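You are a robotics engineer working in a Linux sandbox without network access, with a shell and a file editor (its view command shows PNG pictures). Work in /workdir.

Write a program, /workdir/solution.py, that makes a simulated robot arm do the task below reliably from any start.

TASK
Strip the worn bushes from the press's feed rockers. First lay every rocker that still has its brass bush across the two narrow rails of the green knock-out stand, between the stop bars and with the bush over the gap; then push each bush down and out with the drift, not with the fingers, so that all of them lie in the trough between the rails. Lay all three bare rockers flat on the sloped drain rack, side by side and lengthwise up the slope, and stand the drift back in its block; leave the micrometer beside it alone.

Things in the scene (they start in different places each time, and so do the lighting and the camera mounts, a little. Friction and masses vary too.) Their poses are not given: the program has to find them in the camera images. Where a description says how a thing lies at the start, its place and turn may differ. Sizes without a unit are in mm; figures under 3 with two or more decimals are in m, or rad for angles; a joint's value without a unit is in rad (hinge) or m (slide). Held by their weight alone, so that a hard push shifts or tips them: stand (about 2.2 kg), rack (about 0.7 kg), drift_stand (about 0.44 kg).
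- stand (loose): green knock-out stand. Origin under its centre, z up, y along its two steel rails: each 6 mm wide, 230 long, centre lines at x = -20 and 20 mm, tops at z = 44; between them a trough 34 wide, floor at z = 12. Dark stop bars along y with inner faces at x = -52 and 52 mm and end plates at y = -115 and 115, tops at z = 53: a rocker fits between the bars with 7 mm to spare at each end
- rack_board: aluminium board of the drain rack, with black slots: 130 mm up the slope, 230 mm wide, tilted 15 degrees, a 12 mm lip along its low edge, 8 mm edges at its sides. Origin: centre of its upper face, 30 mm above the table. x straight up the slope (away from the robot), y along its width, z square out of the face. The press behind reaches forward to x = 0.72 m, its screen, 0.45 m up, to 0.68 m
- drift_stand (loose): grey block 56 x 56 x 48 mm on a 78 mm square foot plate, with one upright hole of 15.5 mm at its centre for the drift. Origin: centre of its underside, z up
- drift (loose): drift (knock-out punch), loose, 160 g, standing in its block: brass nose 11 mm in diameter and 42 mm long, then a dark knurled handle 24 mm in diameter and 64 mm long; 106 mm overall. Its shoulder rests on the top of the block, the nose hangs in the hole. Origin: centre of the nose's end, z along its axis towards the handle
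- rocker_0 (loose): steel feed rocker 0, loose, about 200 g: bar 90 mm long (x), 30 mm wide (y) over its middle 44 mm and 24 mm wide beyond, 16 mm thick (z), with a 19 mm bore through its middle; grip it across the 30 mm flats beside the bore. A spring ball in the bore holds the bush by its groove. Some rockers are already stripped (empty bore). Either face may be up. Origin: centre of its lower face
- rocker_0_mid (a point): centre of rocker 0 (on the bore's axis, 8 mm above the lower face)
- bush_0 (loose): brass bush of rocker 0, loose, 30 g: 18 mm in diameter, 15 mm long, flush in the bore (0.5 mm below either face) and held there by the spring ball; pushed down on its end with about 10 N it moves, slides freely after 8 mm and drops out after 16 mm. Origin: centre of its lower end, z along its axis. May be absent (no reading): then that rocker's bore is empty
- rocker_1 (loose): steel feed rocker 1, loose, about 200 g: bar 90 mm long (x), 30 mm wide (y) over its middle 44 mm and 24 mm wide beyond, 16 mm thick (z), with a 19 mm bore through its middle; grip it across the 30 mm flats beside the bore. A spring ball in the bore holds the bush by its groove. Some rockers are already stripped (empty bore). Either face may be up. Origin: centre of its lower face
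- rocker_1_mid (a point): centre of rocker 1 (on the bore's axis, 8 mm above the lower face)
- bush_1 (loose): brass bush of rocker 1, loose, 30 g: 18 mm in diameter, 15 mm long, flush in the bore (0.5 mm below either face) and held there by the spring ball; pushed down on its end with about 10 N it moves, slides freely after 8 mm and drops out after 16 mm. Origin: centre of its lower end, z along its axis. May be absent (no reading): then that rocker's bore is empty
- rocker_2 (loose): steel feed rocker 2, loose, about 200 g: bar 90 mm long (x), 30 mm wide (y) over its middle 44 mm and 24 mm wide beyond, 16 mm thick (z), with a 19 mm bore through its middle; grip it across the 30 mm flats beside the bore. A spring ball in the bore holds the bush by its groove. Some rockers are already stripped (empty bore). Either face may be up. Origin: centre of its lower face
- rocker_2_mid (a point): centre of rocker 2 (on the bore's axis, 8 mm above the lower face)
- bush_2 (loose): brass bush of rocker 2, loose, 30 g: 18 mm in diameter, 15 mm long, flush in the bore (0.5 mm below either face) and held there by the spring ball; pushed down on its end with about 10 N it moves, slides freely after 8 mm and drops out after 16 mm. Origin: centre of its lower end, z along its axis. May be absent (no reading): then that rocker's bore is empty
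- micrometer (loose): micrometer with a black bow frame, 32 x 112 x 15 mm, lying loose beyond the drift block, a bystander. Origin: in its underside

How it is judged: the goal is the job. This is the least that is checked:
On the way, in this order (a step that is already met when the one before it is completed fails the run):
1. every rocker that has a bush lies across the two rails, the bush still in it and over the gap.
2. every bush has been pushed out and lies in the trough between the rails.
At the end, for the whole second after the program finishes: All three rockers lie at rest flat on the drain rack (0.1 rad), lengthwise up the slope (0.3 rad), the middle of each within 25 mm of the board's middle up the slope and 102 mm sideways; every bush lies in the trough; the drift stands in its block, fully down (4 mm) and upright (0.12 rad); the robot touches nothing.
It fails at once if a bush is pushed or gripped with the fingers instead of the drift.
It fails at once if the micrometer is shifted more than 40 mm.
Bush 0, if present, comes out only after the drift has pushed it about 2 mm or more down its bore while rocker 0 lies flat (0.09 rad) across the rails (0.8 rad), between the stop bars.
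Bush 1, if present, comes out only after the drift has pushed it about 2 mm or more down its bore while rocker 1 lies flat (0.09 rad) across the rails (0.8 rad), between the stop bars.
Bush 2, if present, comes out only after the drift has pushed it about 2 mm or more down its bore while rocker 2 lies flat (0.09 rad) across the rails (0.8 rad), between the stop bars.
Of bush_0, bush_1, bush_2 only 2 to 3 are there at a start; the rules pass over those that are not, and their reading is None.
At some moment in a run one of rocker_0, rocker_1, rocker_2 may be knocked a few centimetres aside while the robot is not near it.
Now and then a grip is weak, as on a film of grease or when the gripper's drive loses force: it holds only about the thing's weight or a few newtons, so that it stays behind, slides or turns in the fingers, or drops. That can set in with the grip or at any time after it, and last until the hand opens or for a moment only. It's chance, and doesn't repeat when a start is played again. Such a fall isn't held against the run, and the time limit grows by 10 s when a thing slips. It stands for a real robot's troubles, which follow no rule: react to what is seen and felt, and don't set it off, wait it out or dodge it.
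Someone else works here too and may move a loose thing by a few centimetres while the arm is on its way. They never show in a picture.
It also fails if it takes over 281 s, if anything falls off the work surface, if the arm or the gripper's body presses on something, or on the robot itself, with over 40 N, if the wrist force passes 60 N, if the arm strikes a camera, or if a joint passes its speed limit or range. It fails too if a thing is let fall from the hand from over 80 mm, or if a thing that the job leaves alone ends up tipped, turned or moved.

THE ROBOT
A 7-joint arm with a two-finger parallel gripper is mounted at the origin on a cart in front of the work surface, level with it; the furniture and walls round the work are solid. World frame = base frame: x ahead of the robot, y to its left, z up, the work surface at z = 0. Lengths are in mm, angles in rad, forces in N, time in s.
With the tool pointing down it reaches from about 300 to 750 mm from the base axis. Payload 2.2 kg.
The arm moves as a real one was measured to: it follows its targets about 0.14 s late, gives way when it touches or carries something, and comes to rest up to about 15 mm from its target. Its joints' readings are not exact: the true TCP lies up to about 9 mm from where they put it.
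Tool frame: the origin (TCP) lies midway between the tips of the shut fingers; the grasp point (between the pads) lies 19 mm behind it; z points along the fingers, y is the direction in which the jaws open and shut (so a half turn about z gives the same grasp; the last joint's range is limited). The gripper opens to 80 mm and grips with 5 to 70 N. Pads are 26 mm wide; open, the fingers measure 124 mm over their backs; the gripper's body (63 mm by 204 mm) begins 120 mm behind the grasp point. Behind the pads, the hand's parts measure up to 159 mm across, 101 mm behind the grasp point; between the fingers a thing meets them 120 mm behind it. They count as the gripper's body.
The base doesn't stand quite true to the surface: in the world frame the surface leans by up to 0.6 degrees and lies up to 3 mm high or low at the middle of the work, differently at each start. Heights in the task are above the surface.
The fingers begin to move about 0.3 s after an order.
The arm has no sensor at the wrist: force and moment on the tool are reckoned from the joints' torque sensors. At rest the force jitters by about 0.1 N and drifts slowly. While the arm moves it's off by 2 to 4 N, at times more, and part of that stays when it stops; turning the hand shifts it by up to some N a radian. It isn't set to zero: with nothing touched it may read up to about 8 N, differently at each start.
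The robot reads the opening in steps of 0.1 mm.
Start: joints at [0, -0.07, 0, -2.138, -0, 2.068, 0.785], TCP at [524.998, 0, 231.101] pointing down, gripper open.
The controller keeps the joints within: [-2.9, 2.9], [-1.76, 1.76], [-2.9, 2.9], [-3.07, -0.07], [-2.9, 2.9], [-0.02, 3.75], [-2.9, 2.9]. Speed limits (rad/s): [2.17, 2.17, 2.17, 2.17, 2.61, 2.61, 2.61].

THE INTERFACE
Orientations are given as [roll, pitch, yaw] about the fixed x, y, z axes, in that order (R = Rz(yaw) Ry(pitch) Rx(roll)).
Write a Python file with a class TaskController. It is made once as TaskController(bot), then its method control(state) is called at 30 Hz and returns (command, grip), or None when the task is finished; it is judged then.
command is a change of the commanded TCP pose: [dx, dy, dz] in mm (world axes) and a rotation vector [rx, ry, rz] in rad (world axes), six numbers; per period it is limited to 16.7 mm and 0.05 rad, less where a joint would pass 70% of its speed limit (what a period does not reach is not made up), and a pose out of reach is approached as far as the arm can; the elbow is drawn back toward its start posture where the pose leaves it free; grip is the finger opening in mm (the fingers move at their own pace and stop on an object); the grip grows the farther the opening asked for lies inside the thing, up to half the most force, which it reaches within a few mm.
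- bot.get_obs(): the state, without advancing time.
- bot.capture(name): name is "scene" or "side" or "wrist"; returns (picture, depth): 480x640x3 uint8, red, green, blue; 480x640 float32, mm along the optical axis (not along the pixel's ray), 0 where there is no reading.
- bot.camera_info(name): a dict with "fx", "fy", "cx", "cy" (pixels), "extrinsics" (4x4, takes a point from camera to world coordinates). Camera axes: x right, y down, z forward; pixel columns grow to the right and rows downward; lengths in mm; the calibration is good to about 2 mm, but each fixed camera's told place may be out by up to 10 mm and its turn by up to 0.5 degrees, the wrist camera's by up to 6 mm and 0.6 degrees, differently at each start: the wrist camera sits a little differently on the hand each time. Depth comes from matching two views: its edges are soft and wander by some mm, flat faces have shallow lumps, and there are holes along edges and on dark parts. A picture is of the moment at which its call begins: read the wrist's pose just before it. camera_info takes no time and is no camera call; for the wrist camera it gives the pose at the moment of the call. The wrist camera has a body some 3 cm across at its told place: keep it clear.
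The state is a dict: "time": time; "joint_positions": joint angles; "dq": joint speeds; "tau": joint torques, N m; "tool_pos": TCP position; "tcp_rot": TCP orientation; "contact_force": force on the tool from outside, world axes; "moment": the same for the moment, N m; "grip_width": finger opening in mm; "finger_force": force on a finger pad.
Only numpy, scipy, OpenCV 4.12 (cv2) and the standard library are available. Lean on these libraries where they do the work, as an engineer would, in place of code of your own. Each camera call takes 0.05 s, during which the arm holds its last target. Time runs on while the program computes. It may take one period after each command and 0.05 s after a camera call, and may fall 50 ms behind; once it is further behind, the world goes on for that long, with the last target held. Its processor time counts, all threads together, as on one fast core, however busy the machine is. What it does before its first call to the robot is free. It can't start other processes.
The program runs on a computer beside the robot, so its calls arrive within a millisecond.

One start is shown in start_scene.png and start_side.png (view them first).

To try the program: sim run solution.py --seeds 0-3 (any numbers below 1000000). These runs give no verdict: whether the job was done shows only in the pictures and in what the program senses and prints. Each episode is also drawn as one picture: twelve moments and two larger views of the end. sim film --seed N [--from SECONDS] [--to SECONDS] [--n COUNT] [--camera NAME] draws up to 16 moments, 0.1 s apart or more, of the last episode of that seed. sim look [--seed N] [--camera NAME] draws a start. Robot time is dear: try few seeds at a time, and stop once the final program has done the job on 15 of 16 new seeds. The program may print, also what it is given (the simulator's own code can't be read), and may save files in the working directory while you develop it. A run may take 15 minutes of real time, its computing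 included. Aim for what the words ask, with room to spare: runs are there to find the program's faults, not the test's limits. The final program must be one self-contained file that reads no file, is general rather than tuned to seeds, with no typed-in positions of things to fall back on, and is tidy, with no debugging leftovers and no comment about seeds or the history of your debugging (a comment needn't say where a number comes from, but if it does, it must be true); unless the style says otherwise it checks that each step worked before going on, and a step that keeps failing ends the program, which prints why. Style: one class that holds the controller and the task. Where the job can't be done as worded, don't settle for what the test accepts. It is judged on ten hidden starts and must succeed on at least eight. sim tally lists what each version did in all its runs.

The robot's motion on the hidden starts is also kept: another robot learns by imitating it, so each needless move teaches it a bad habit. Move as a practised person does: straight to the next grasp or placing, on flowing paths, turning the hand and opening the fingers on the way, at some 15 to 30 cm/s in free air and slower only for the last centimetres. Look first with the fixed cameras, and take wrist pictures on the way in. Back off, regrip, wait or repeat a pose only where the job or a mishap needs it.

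View /workdir/start_scene.png

View /workdir/start_side.png

```bash
cd /workdir; ls -la; sim --help; sim run --help; sim look --help; sim film --help; nproc; python3 -c "import numpy,scipy,cv2;print(numpy.__version__,scipy.__version__)"; python3 -c "import matplotlib"
```

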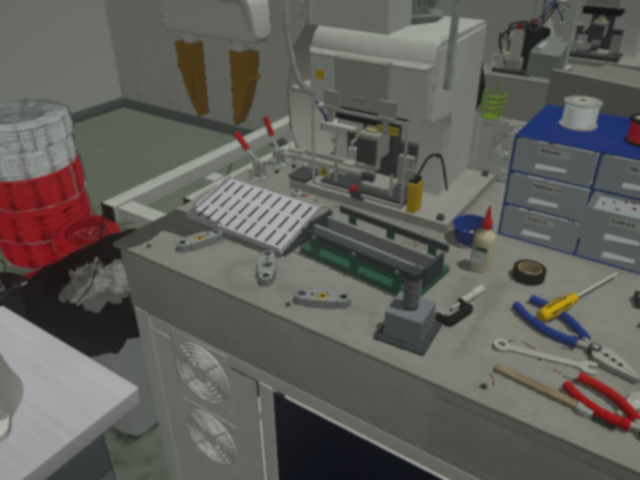

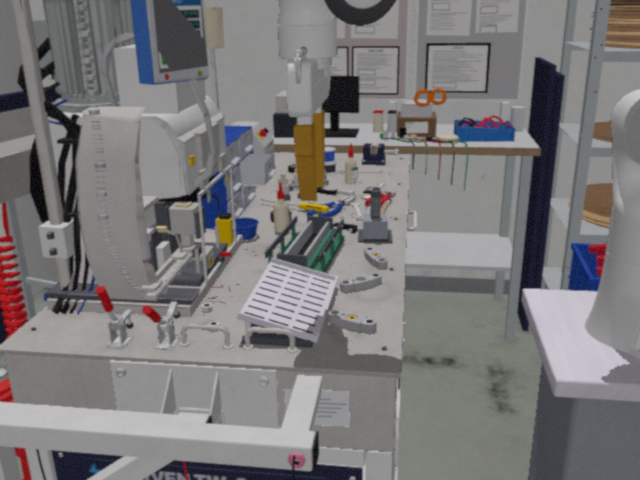

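```text
total 788
drwxr-xr-x  3 agent agent   4096 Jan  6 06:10 .
drwxr-xr-x 23 root  root    4096 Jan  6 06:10 ..
drwxr-xr-x  2 agent agent   4096 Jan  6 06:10 pics
-rw-r--r--  1 agent agent 329920 Jan  1  1970 start_scene.png
-rw-r--r--  1 agent agent 459783 Jan  1  1970 start_side.png
usage: sim [-h] {run,look,film,tally} ...

positional arguments:
  {run,look,film,tally}

options:
  -h, --help            show this help message and exit
usage: sim run [-h] [--seeds SEEDS] [--film] program

positional arguments:
  program

options:
  -h, --help     show this help message and exit
  --seeds SEEDS
  --film
usage: sim look [-h] [--seed SEED] [--camera CAMERA]

options:
  -h, --help       show this help message and exit
  --seed SEED
  --camera CAMERA
usage: sim film [-h] [--seed SEED] [--from START] [--to STOP] [--n N]
                [--camera CAMERA]

options:
  -h, --help       show this help message and exit
  --seed SEED
  --from START
  --to STOP
  --n N
  --camera CAMERA
4
2.3.5 1.16.1
Traceback (most recent call last):
  File "<string>", line 1, in <module>
    import matplotlib
ModuleNotFoundError: No module named 'matplotlib'
```

```bash
cd /workdir; mkdir -p dev data; cat > dev/grab.py <<'E'
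import numpy as np, pickle, os, time
class TaskController:
    def __init__(s,bot):
        s.bot=bot
    def control(s,st):
        d={'st':st}
        for n in ('scene','side','wrist'):
            ci=s.bot.camera_info(n); im,dp=s.bot.capture(n); d[n]=(im,dp,ci)
        print(st); print({n:d[n][2] for n in ('scene','side','wrist')})
        k=0
        while os.path.exists(f'data/g{k}.pkl'): k+=1
        pickle.dump(d,open(f'data/g{k}.pkl','wb'))
        return None
E
time sim run dev/grab.py --seeds 0-1; ls data pics; sim tally
```

```text
seed 0: ran (1.45 s)
  peaks (forces smoothed over 0.04 s; joint_speed as a share of its limit): {'wrist_N': 0.03, 'joint_speed': 0.0}
  printed:
    {'time': 0.0, 'joint_positions': array([-5.03318582e-06, -6.89956286e-02,  9.58364240e-06, -2.13741591e+00,
           -2.02588142e-07,  2.06790319e+00,  7.85009146e-01]), 'dq': array([-0.0026761 , -0.00119194, -0.00198377, -0.00010507,  0.00132057,
            0.00365788,  0.00044689]), 'tau': array([ -0.64713533, -28.65211583,  -0.6733888 ,  22.7990674 ,
             0.38583345,   2.11665841,  -0.06056669]), 'tool_pos': array([5.25165538e+02, 2.26312634e-03, 2.30786474e+02]), 'tcp_rot': array([ 3.14159181e+00,  5.17087811e-04, -4.52188789e-06]), 'contact_force': array([ 1.58864783,  0.99788654, -1.54033831]), 'moment': array([ 0.09445259, -0.25423986, -0.0674128 ]), 'finger_force': 0.0, 'grip_width': 80.497}
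    {'scene': {'fx': 579.7539626620251, 'fy': 579.7539626620251, 'cx': 317.8554806279692, 'cy': 238.84324207122728, 'extrinsics': array([[ 5.60415252e-01, -4.30564493e-01,  7.07494850e-01,
            -1.75278832e+02],
           [-8.27403920e-01, -2.53338928e-01,  5.01220651e-01,
            -6.98342149e+02],
           [-3.65718287e-02, -8.66275710e-01, -4.98225748e-01,
             5.34525501e+02],
           [ 0.00000000e+00,  0.00000000e+00,  0.00000000e+00,
             1.00000000e+00]])}, 'side': {'fx': 651.2211702572416, 'fy': 651.2211702572416, 'cx': 321.24321501406786, 'cy': 237.45572283288703, 'extrinsics': array([[-9.90241112e-01, -4.01548406e-02,  1.33454592e-01,
             3.36290397e+02],
           [-1.38928268e-01,  3.60152868e-01, -9.22490568e-01,
             1.02065838e+03],
           [-1.10215923e-02, -9.32028701e-01, -3.62216819e-01,
             5.31759626e+02],
           [ 0.00000000e+00,  0.00000000e+00,  0.00000000e+00,
             1.00000000e+00]])}, 'wrist': {'fx': 465.62118559899744, 'fy': 465.62118559899744, 'cx': 316.31522124765536, 'cy': 239.90479241527433, 'extrinsics': array([[ 1.09496849e-03, -9.70380628e-01, -2.41578638e-01,
             5.96763690e+02],
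           [-9.99999377e-01, -1.11523503e-03, -5.28413629e-05,
             1.71650469e+01],
           [-2.18140725e-04,  2.41578546e-01, -9.70381244e-01,
             4.16251098e+02],
           [ 0.00000000e+00,  0.00000000e+00,  0.00000000e+00,
             1.00000000e+00]])}}
seed 1: ran (1.45 s)
  peaks (forces smoothed over 0.04 s; joint_speed as a share of its limit): {'wrist_N': 0.03, 'joint_speed': 0.0}
  printed:
    {'time': 0.0, 'joint_positions': array([ 9.94155626e-07, -6.89921303e-02,  1.35938004e-06, -2.13742193e+00,
            1.59529775e-06,  2.06792105e+00,  7.84997654e-01]), 'dq': array([-0.00219943, -0.00025194,  0.00266627,  0.00183147,  0.00117557,
            0.00211751,  0.00127089]), 'tau': array([  1.45064606, -27.9137574 ,   1.45546955,  23.11765225,
             0.6656918 ,   2.56386859,  -0.20047951]), 'tool_pos': array([5.25168211e+02, 1.59568126e-03, 2.30783407e+02]), 'tcp_rot': array([-3.14159134e+00,  5.08746604e-04,  3.93557564e-06]), 'contact_force': array([-0.41927989, -2.4168539 , -0.43673879]), 'moment': array([-0.05031216,  0.03821727, -0.20032209]), 'finger_force': 0.0, 'grip_width': 80.497}
    {'scene': {'fx': 579.7539626620251, 'fy': 579.7539626620251, 'cx': 317.8554806279692, 'cy': 238.84324207122728, 'extrinsics': array([[ 5.70464269e-01, -4.16819853e-01,  7.07694657e-01,
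            -1.53030472e+02],
           [-8.21270577e-01, -2.79810212e-01,  4.97213118e-01,
            -6.75513097e+02],
           [-9.22810708e-03, -8.64851117e-01, -5.01943609e-01,
             5.39084834e+02],
           [ 0.00000000e+00,  0.00000000e+00,  0.00000000e+00,
             1.00000000e+00]])}, 'side': {'fx': 651.2211702572416, 'fy': 651.2211702572416, 'cx': 321.24321501406786, 'cy': 237.45572283288703, 'extrinsics': array([[-9.92630333e-01, -4.75361026e-02,  1.11469010e-01,
             3.58419599e+02],
           [-1.21157882e-01,  3.71040288e-01, -9.20679028e-01,
             1.02847474e+03],
           [ 2.40599904e-03, -9.27399279e-01, -3.74065218e-01,
             5.46516311e+02],
           [ 0.00000000e+00,  0.00000000e+00,  0.00000000e+00,
             1.00000000e+00]])}, 'wrist': {'fx': 465.62118559899744, 'fy': 465.62118559899744, 'cx': 316.31522124765536, 'cy': 239.90479241527433, 'extrinsics': array([[ 1.09548605e-03, -9.70381551e-01, -2.41574927e-01,
             5.96763588e+02],
           [-9.99999376e-01, -1.11570481e-03, -5.30932659e-05,
             1.71640826e+01],
           [-2.18005584e-04,  2.41574835e-01, -9.70382168e-01,
             4.16255341e+02],
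           [ 0.00000000e+00,  0.00000000e+00,  0.00000000e+00,
             1.00000000e+00]])}}
2 run
data:
g0.pkl
g1.pkl

pics:
version 1, dev/grab.py: 2 runs, on seeds 0-1; peak wrist force 0 N, highest fall 0 mm, largest shift of a thing to be left alone 0 mm
The program as it stands hasn't run.

real	0m38.366s
user	0m0.088s
sys	0m0.021s
```

```bash
cd /workdir; sed -i '/print(st)/d' dev/grab.py; time sim run dev/grab.py --seeds 2-11 | grep -v peaks; cat > dev/common.py <<'E'
import numpy as np, pickle, cv2
def load(k): return pickle.load(open(f'/workdir/data/g{k}.pkl','rb'))
def cloud(dp,ci):
    v,u=np.mgrid[:480,:640]
    P=np.stack([(u-ci['cx'])/ci['fx']*dp,(v-ci['cy'])/ci['fy']*dp,dp],-1)
    E=ci['extrinsics']; return P@E[:3,:3].T+E[:3,3]
def save(n,im): cv2.imwrite('/workdir/'+n,im[...,::-1] if im.ndim==3 else im)
E
cat > dev/v1.py <<'E'
from common import *
rows=[]
for k in range(4):
    d=load(k)
    rows.append(np.hstack([d[n][0] for n in ('scene','side','wrist')]))
save('data/v.png',np.vstack(rows))
E
cd dev; python3 v1.py
```

View /workdir/data/v.png

```text
seed 2: ran (1.45 s)
seed 3: ran (1.45 s)
seed 4: ran (1.45 s)
seed 5: ran (1.45 s)
seed 6: ran (1.45 s)
seed 7: ran (1.45 s)
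seed 8: ran (1.45 s)
seed 9: ran (1.45 s)
seed 10: ran (1.45 s)
seed 11: ran (1.45 s)
10 run

real	1m24.972s
user	0m0.078s
sys	0m0.049s
```

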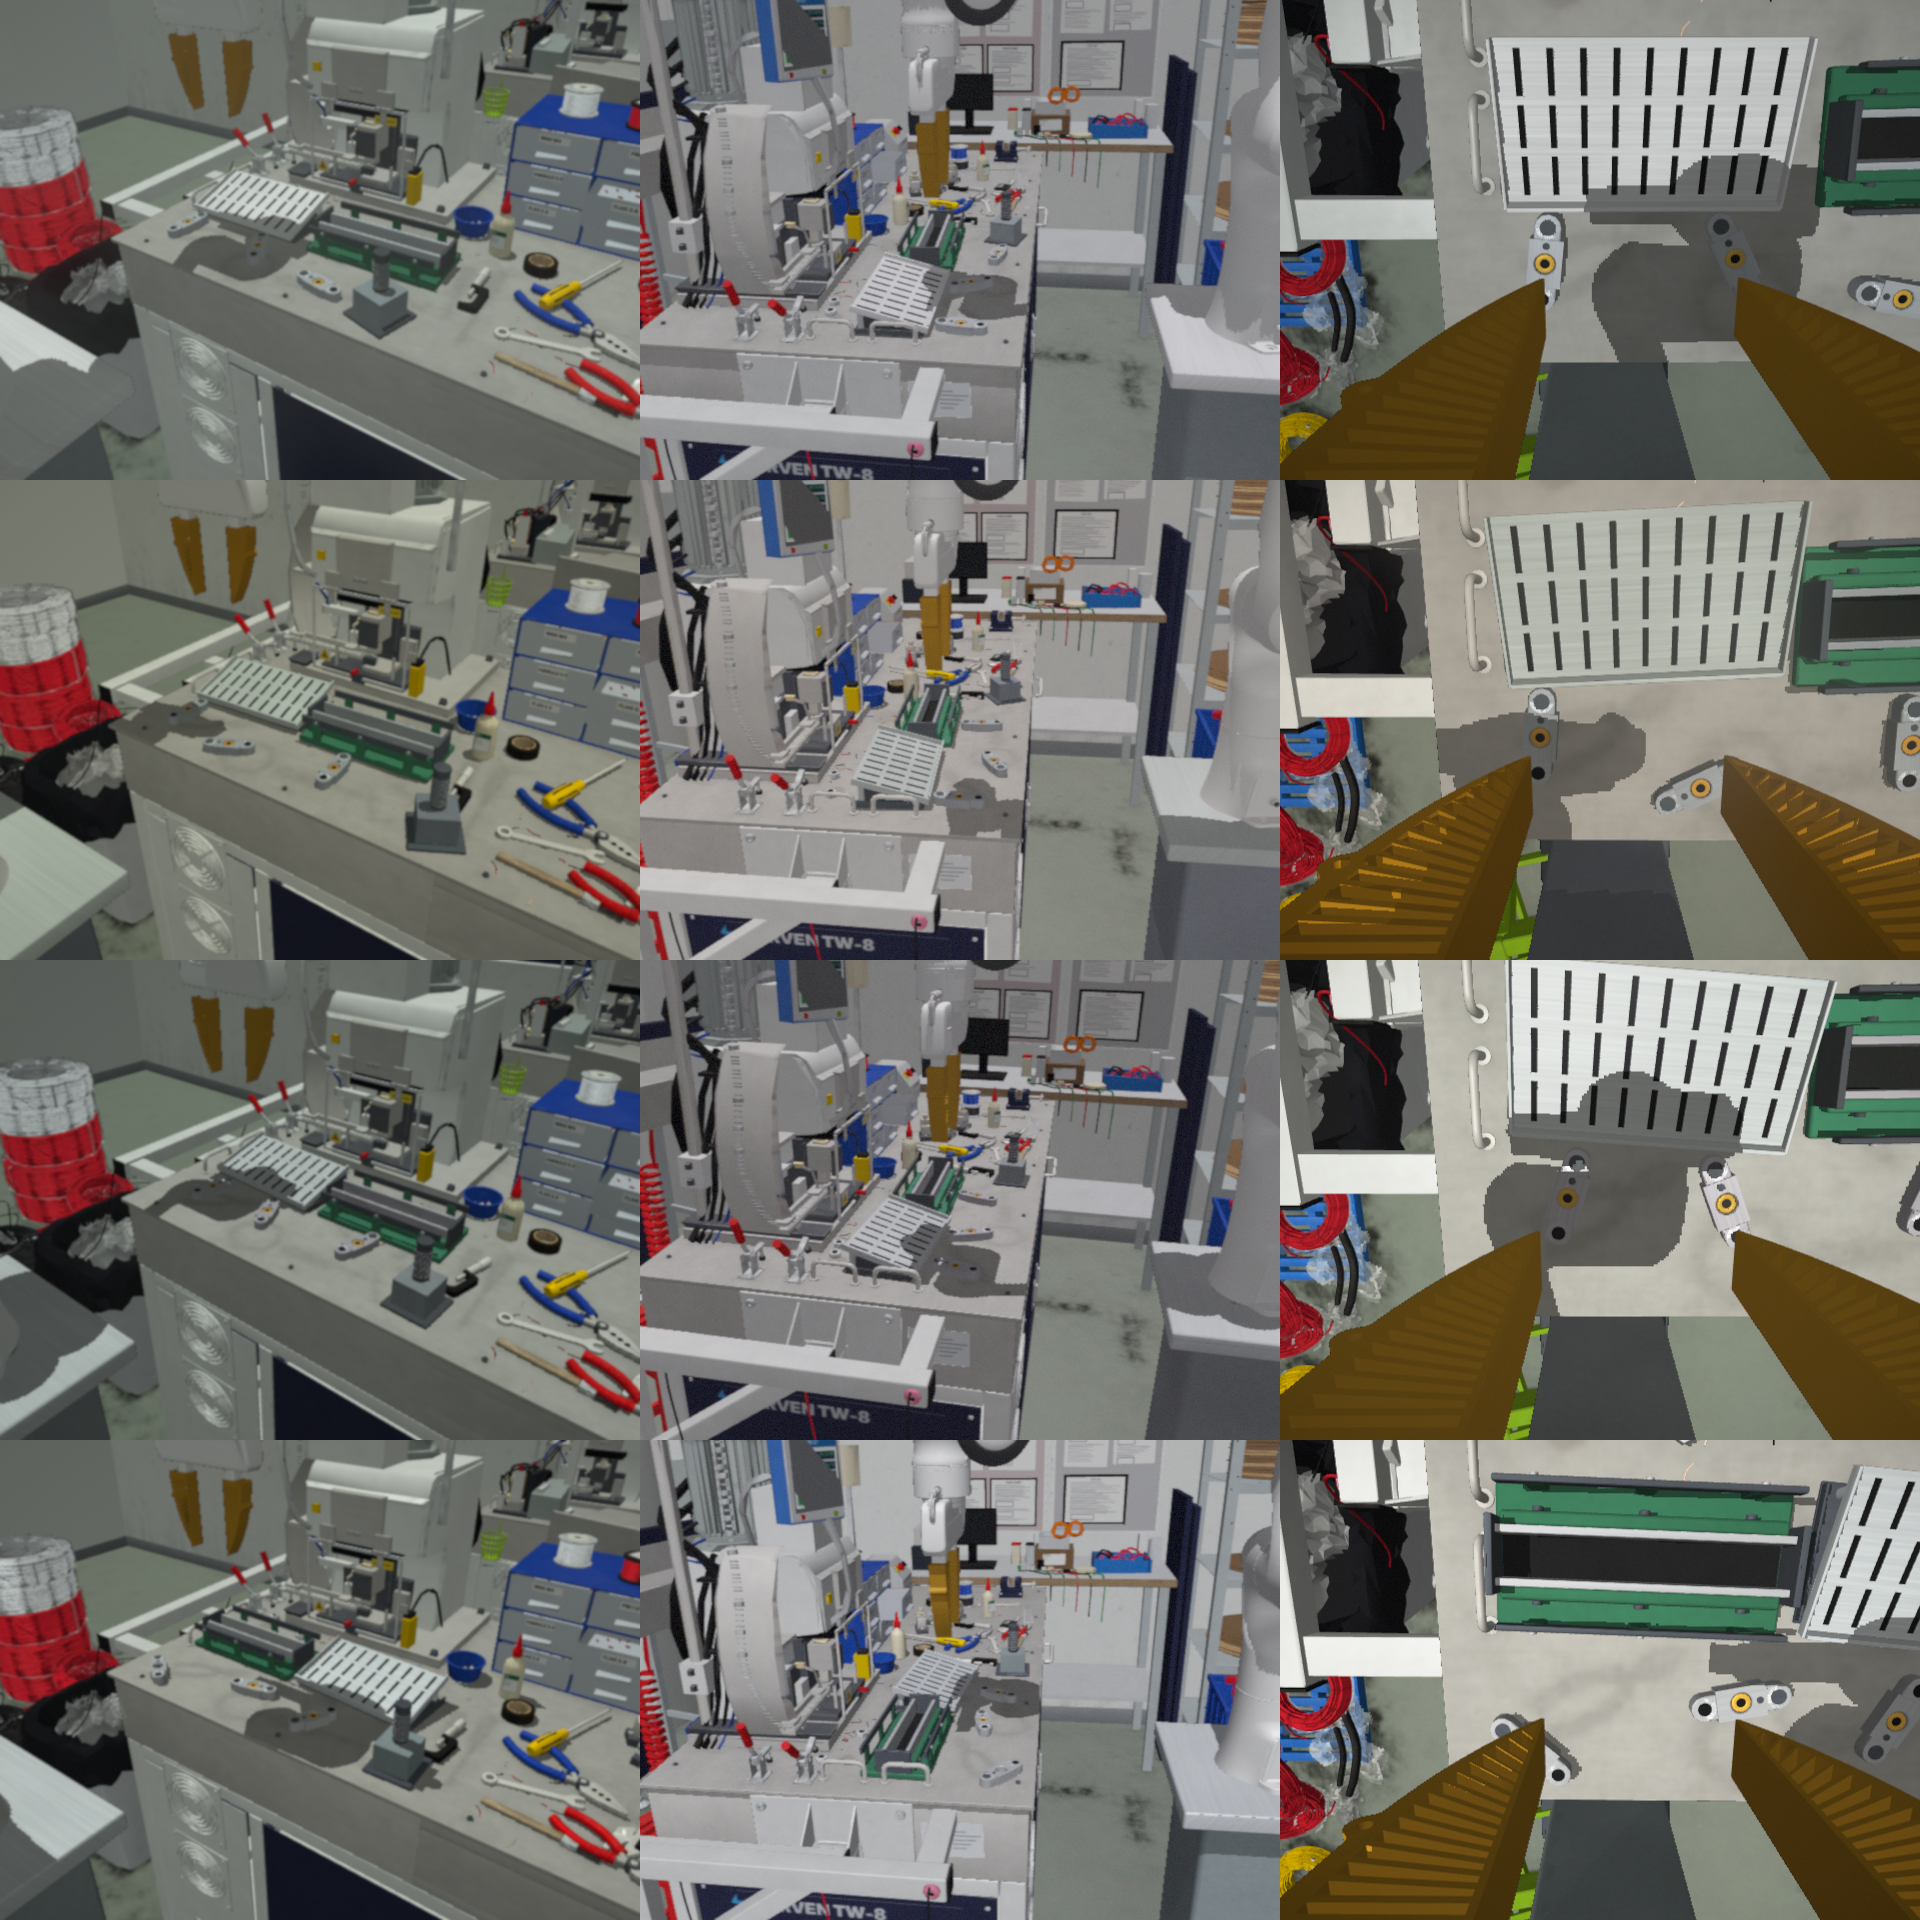

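```bash
cd /workdir/dev; cat >> common.py <<'E'
def top(P,im,dp,res=1.0,x0=300,x1=760,y0=-450,y1=300,zmax=150):
    m=(dp>0)&(P[...,0]>x0)&(P[...,0]<x1)&(P[...,1]>y0)&(P[...,1]<y1)&(P[...,2]<zmax)&(P[...,2]>-30)
    p=P[m];c=im[m];o=np.argsort(p[:,2]);p=p[o];c=c[o]
    H=int((x1-x0)/res)+1;W=int((y1-y0)/res)+1
    r=((x1-p[:,0])/res).astype(int);q=((y1-p[:,1])/res).astype(int)
    C=np.zeros((H+2,W+2,3),np.uint8);Z=np.full((H+2,W+2),-99.)
    for a in (1,0):
      for b in (1,0):
        C[r+a,q+b]=c;Z[r+a,q+b]=p[:,2]
    return C,Z
def zc(Z,lo=-10,hi=60):
    c=cv2.applyColorMap(np.clip((Z-lo)/(hi-lo)*255,0,255).astype(np.uint8),cv2.COLORMAP_TURBO)[...,::-1].copy(); c[Z<-90]=0; return c
E
cat > v2.py <<'E'
from common import *
import sys
d=load(int(sys.argv[1]));rows=[]
for n in ('scene','side','wrist'):
    im,dp,ci=d[n];C,Z=top(cloud(dp,ci),im,dp)
    rows.append(np.hstack([C,zc(Z)]))
save('data/v.png',np.vstack(rows))
rows=[]
for k in range(12):
    im,dp,ci=load(k)['scene'];rows.append(im[120:400,90:570])
save('data/v2.png',np.vstack([np.hstack(rows[i:i+3]) for i in range(0,12,3)]))
E
python3 v2.py 0
```

View /workdir/data/v.png

View /workdir/data/v2.png

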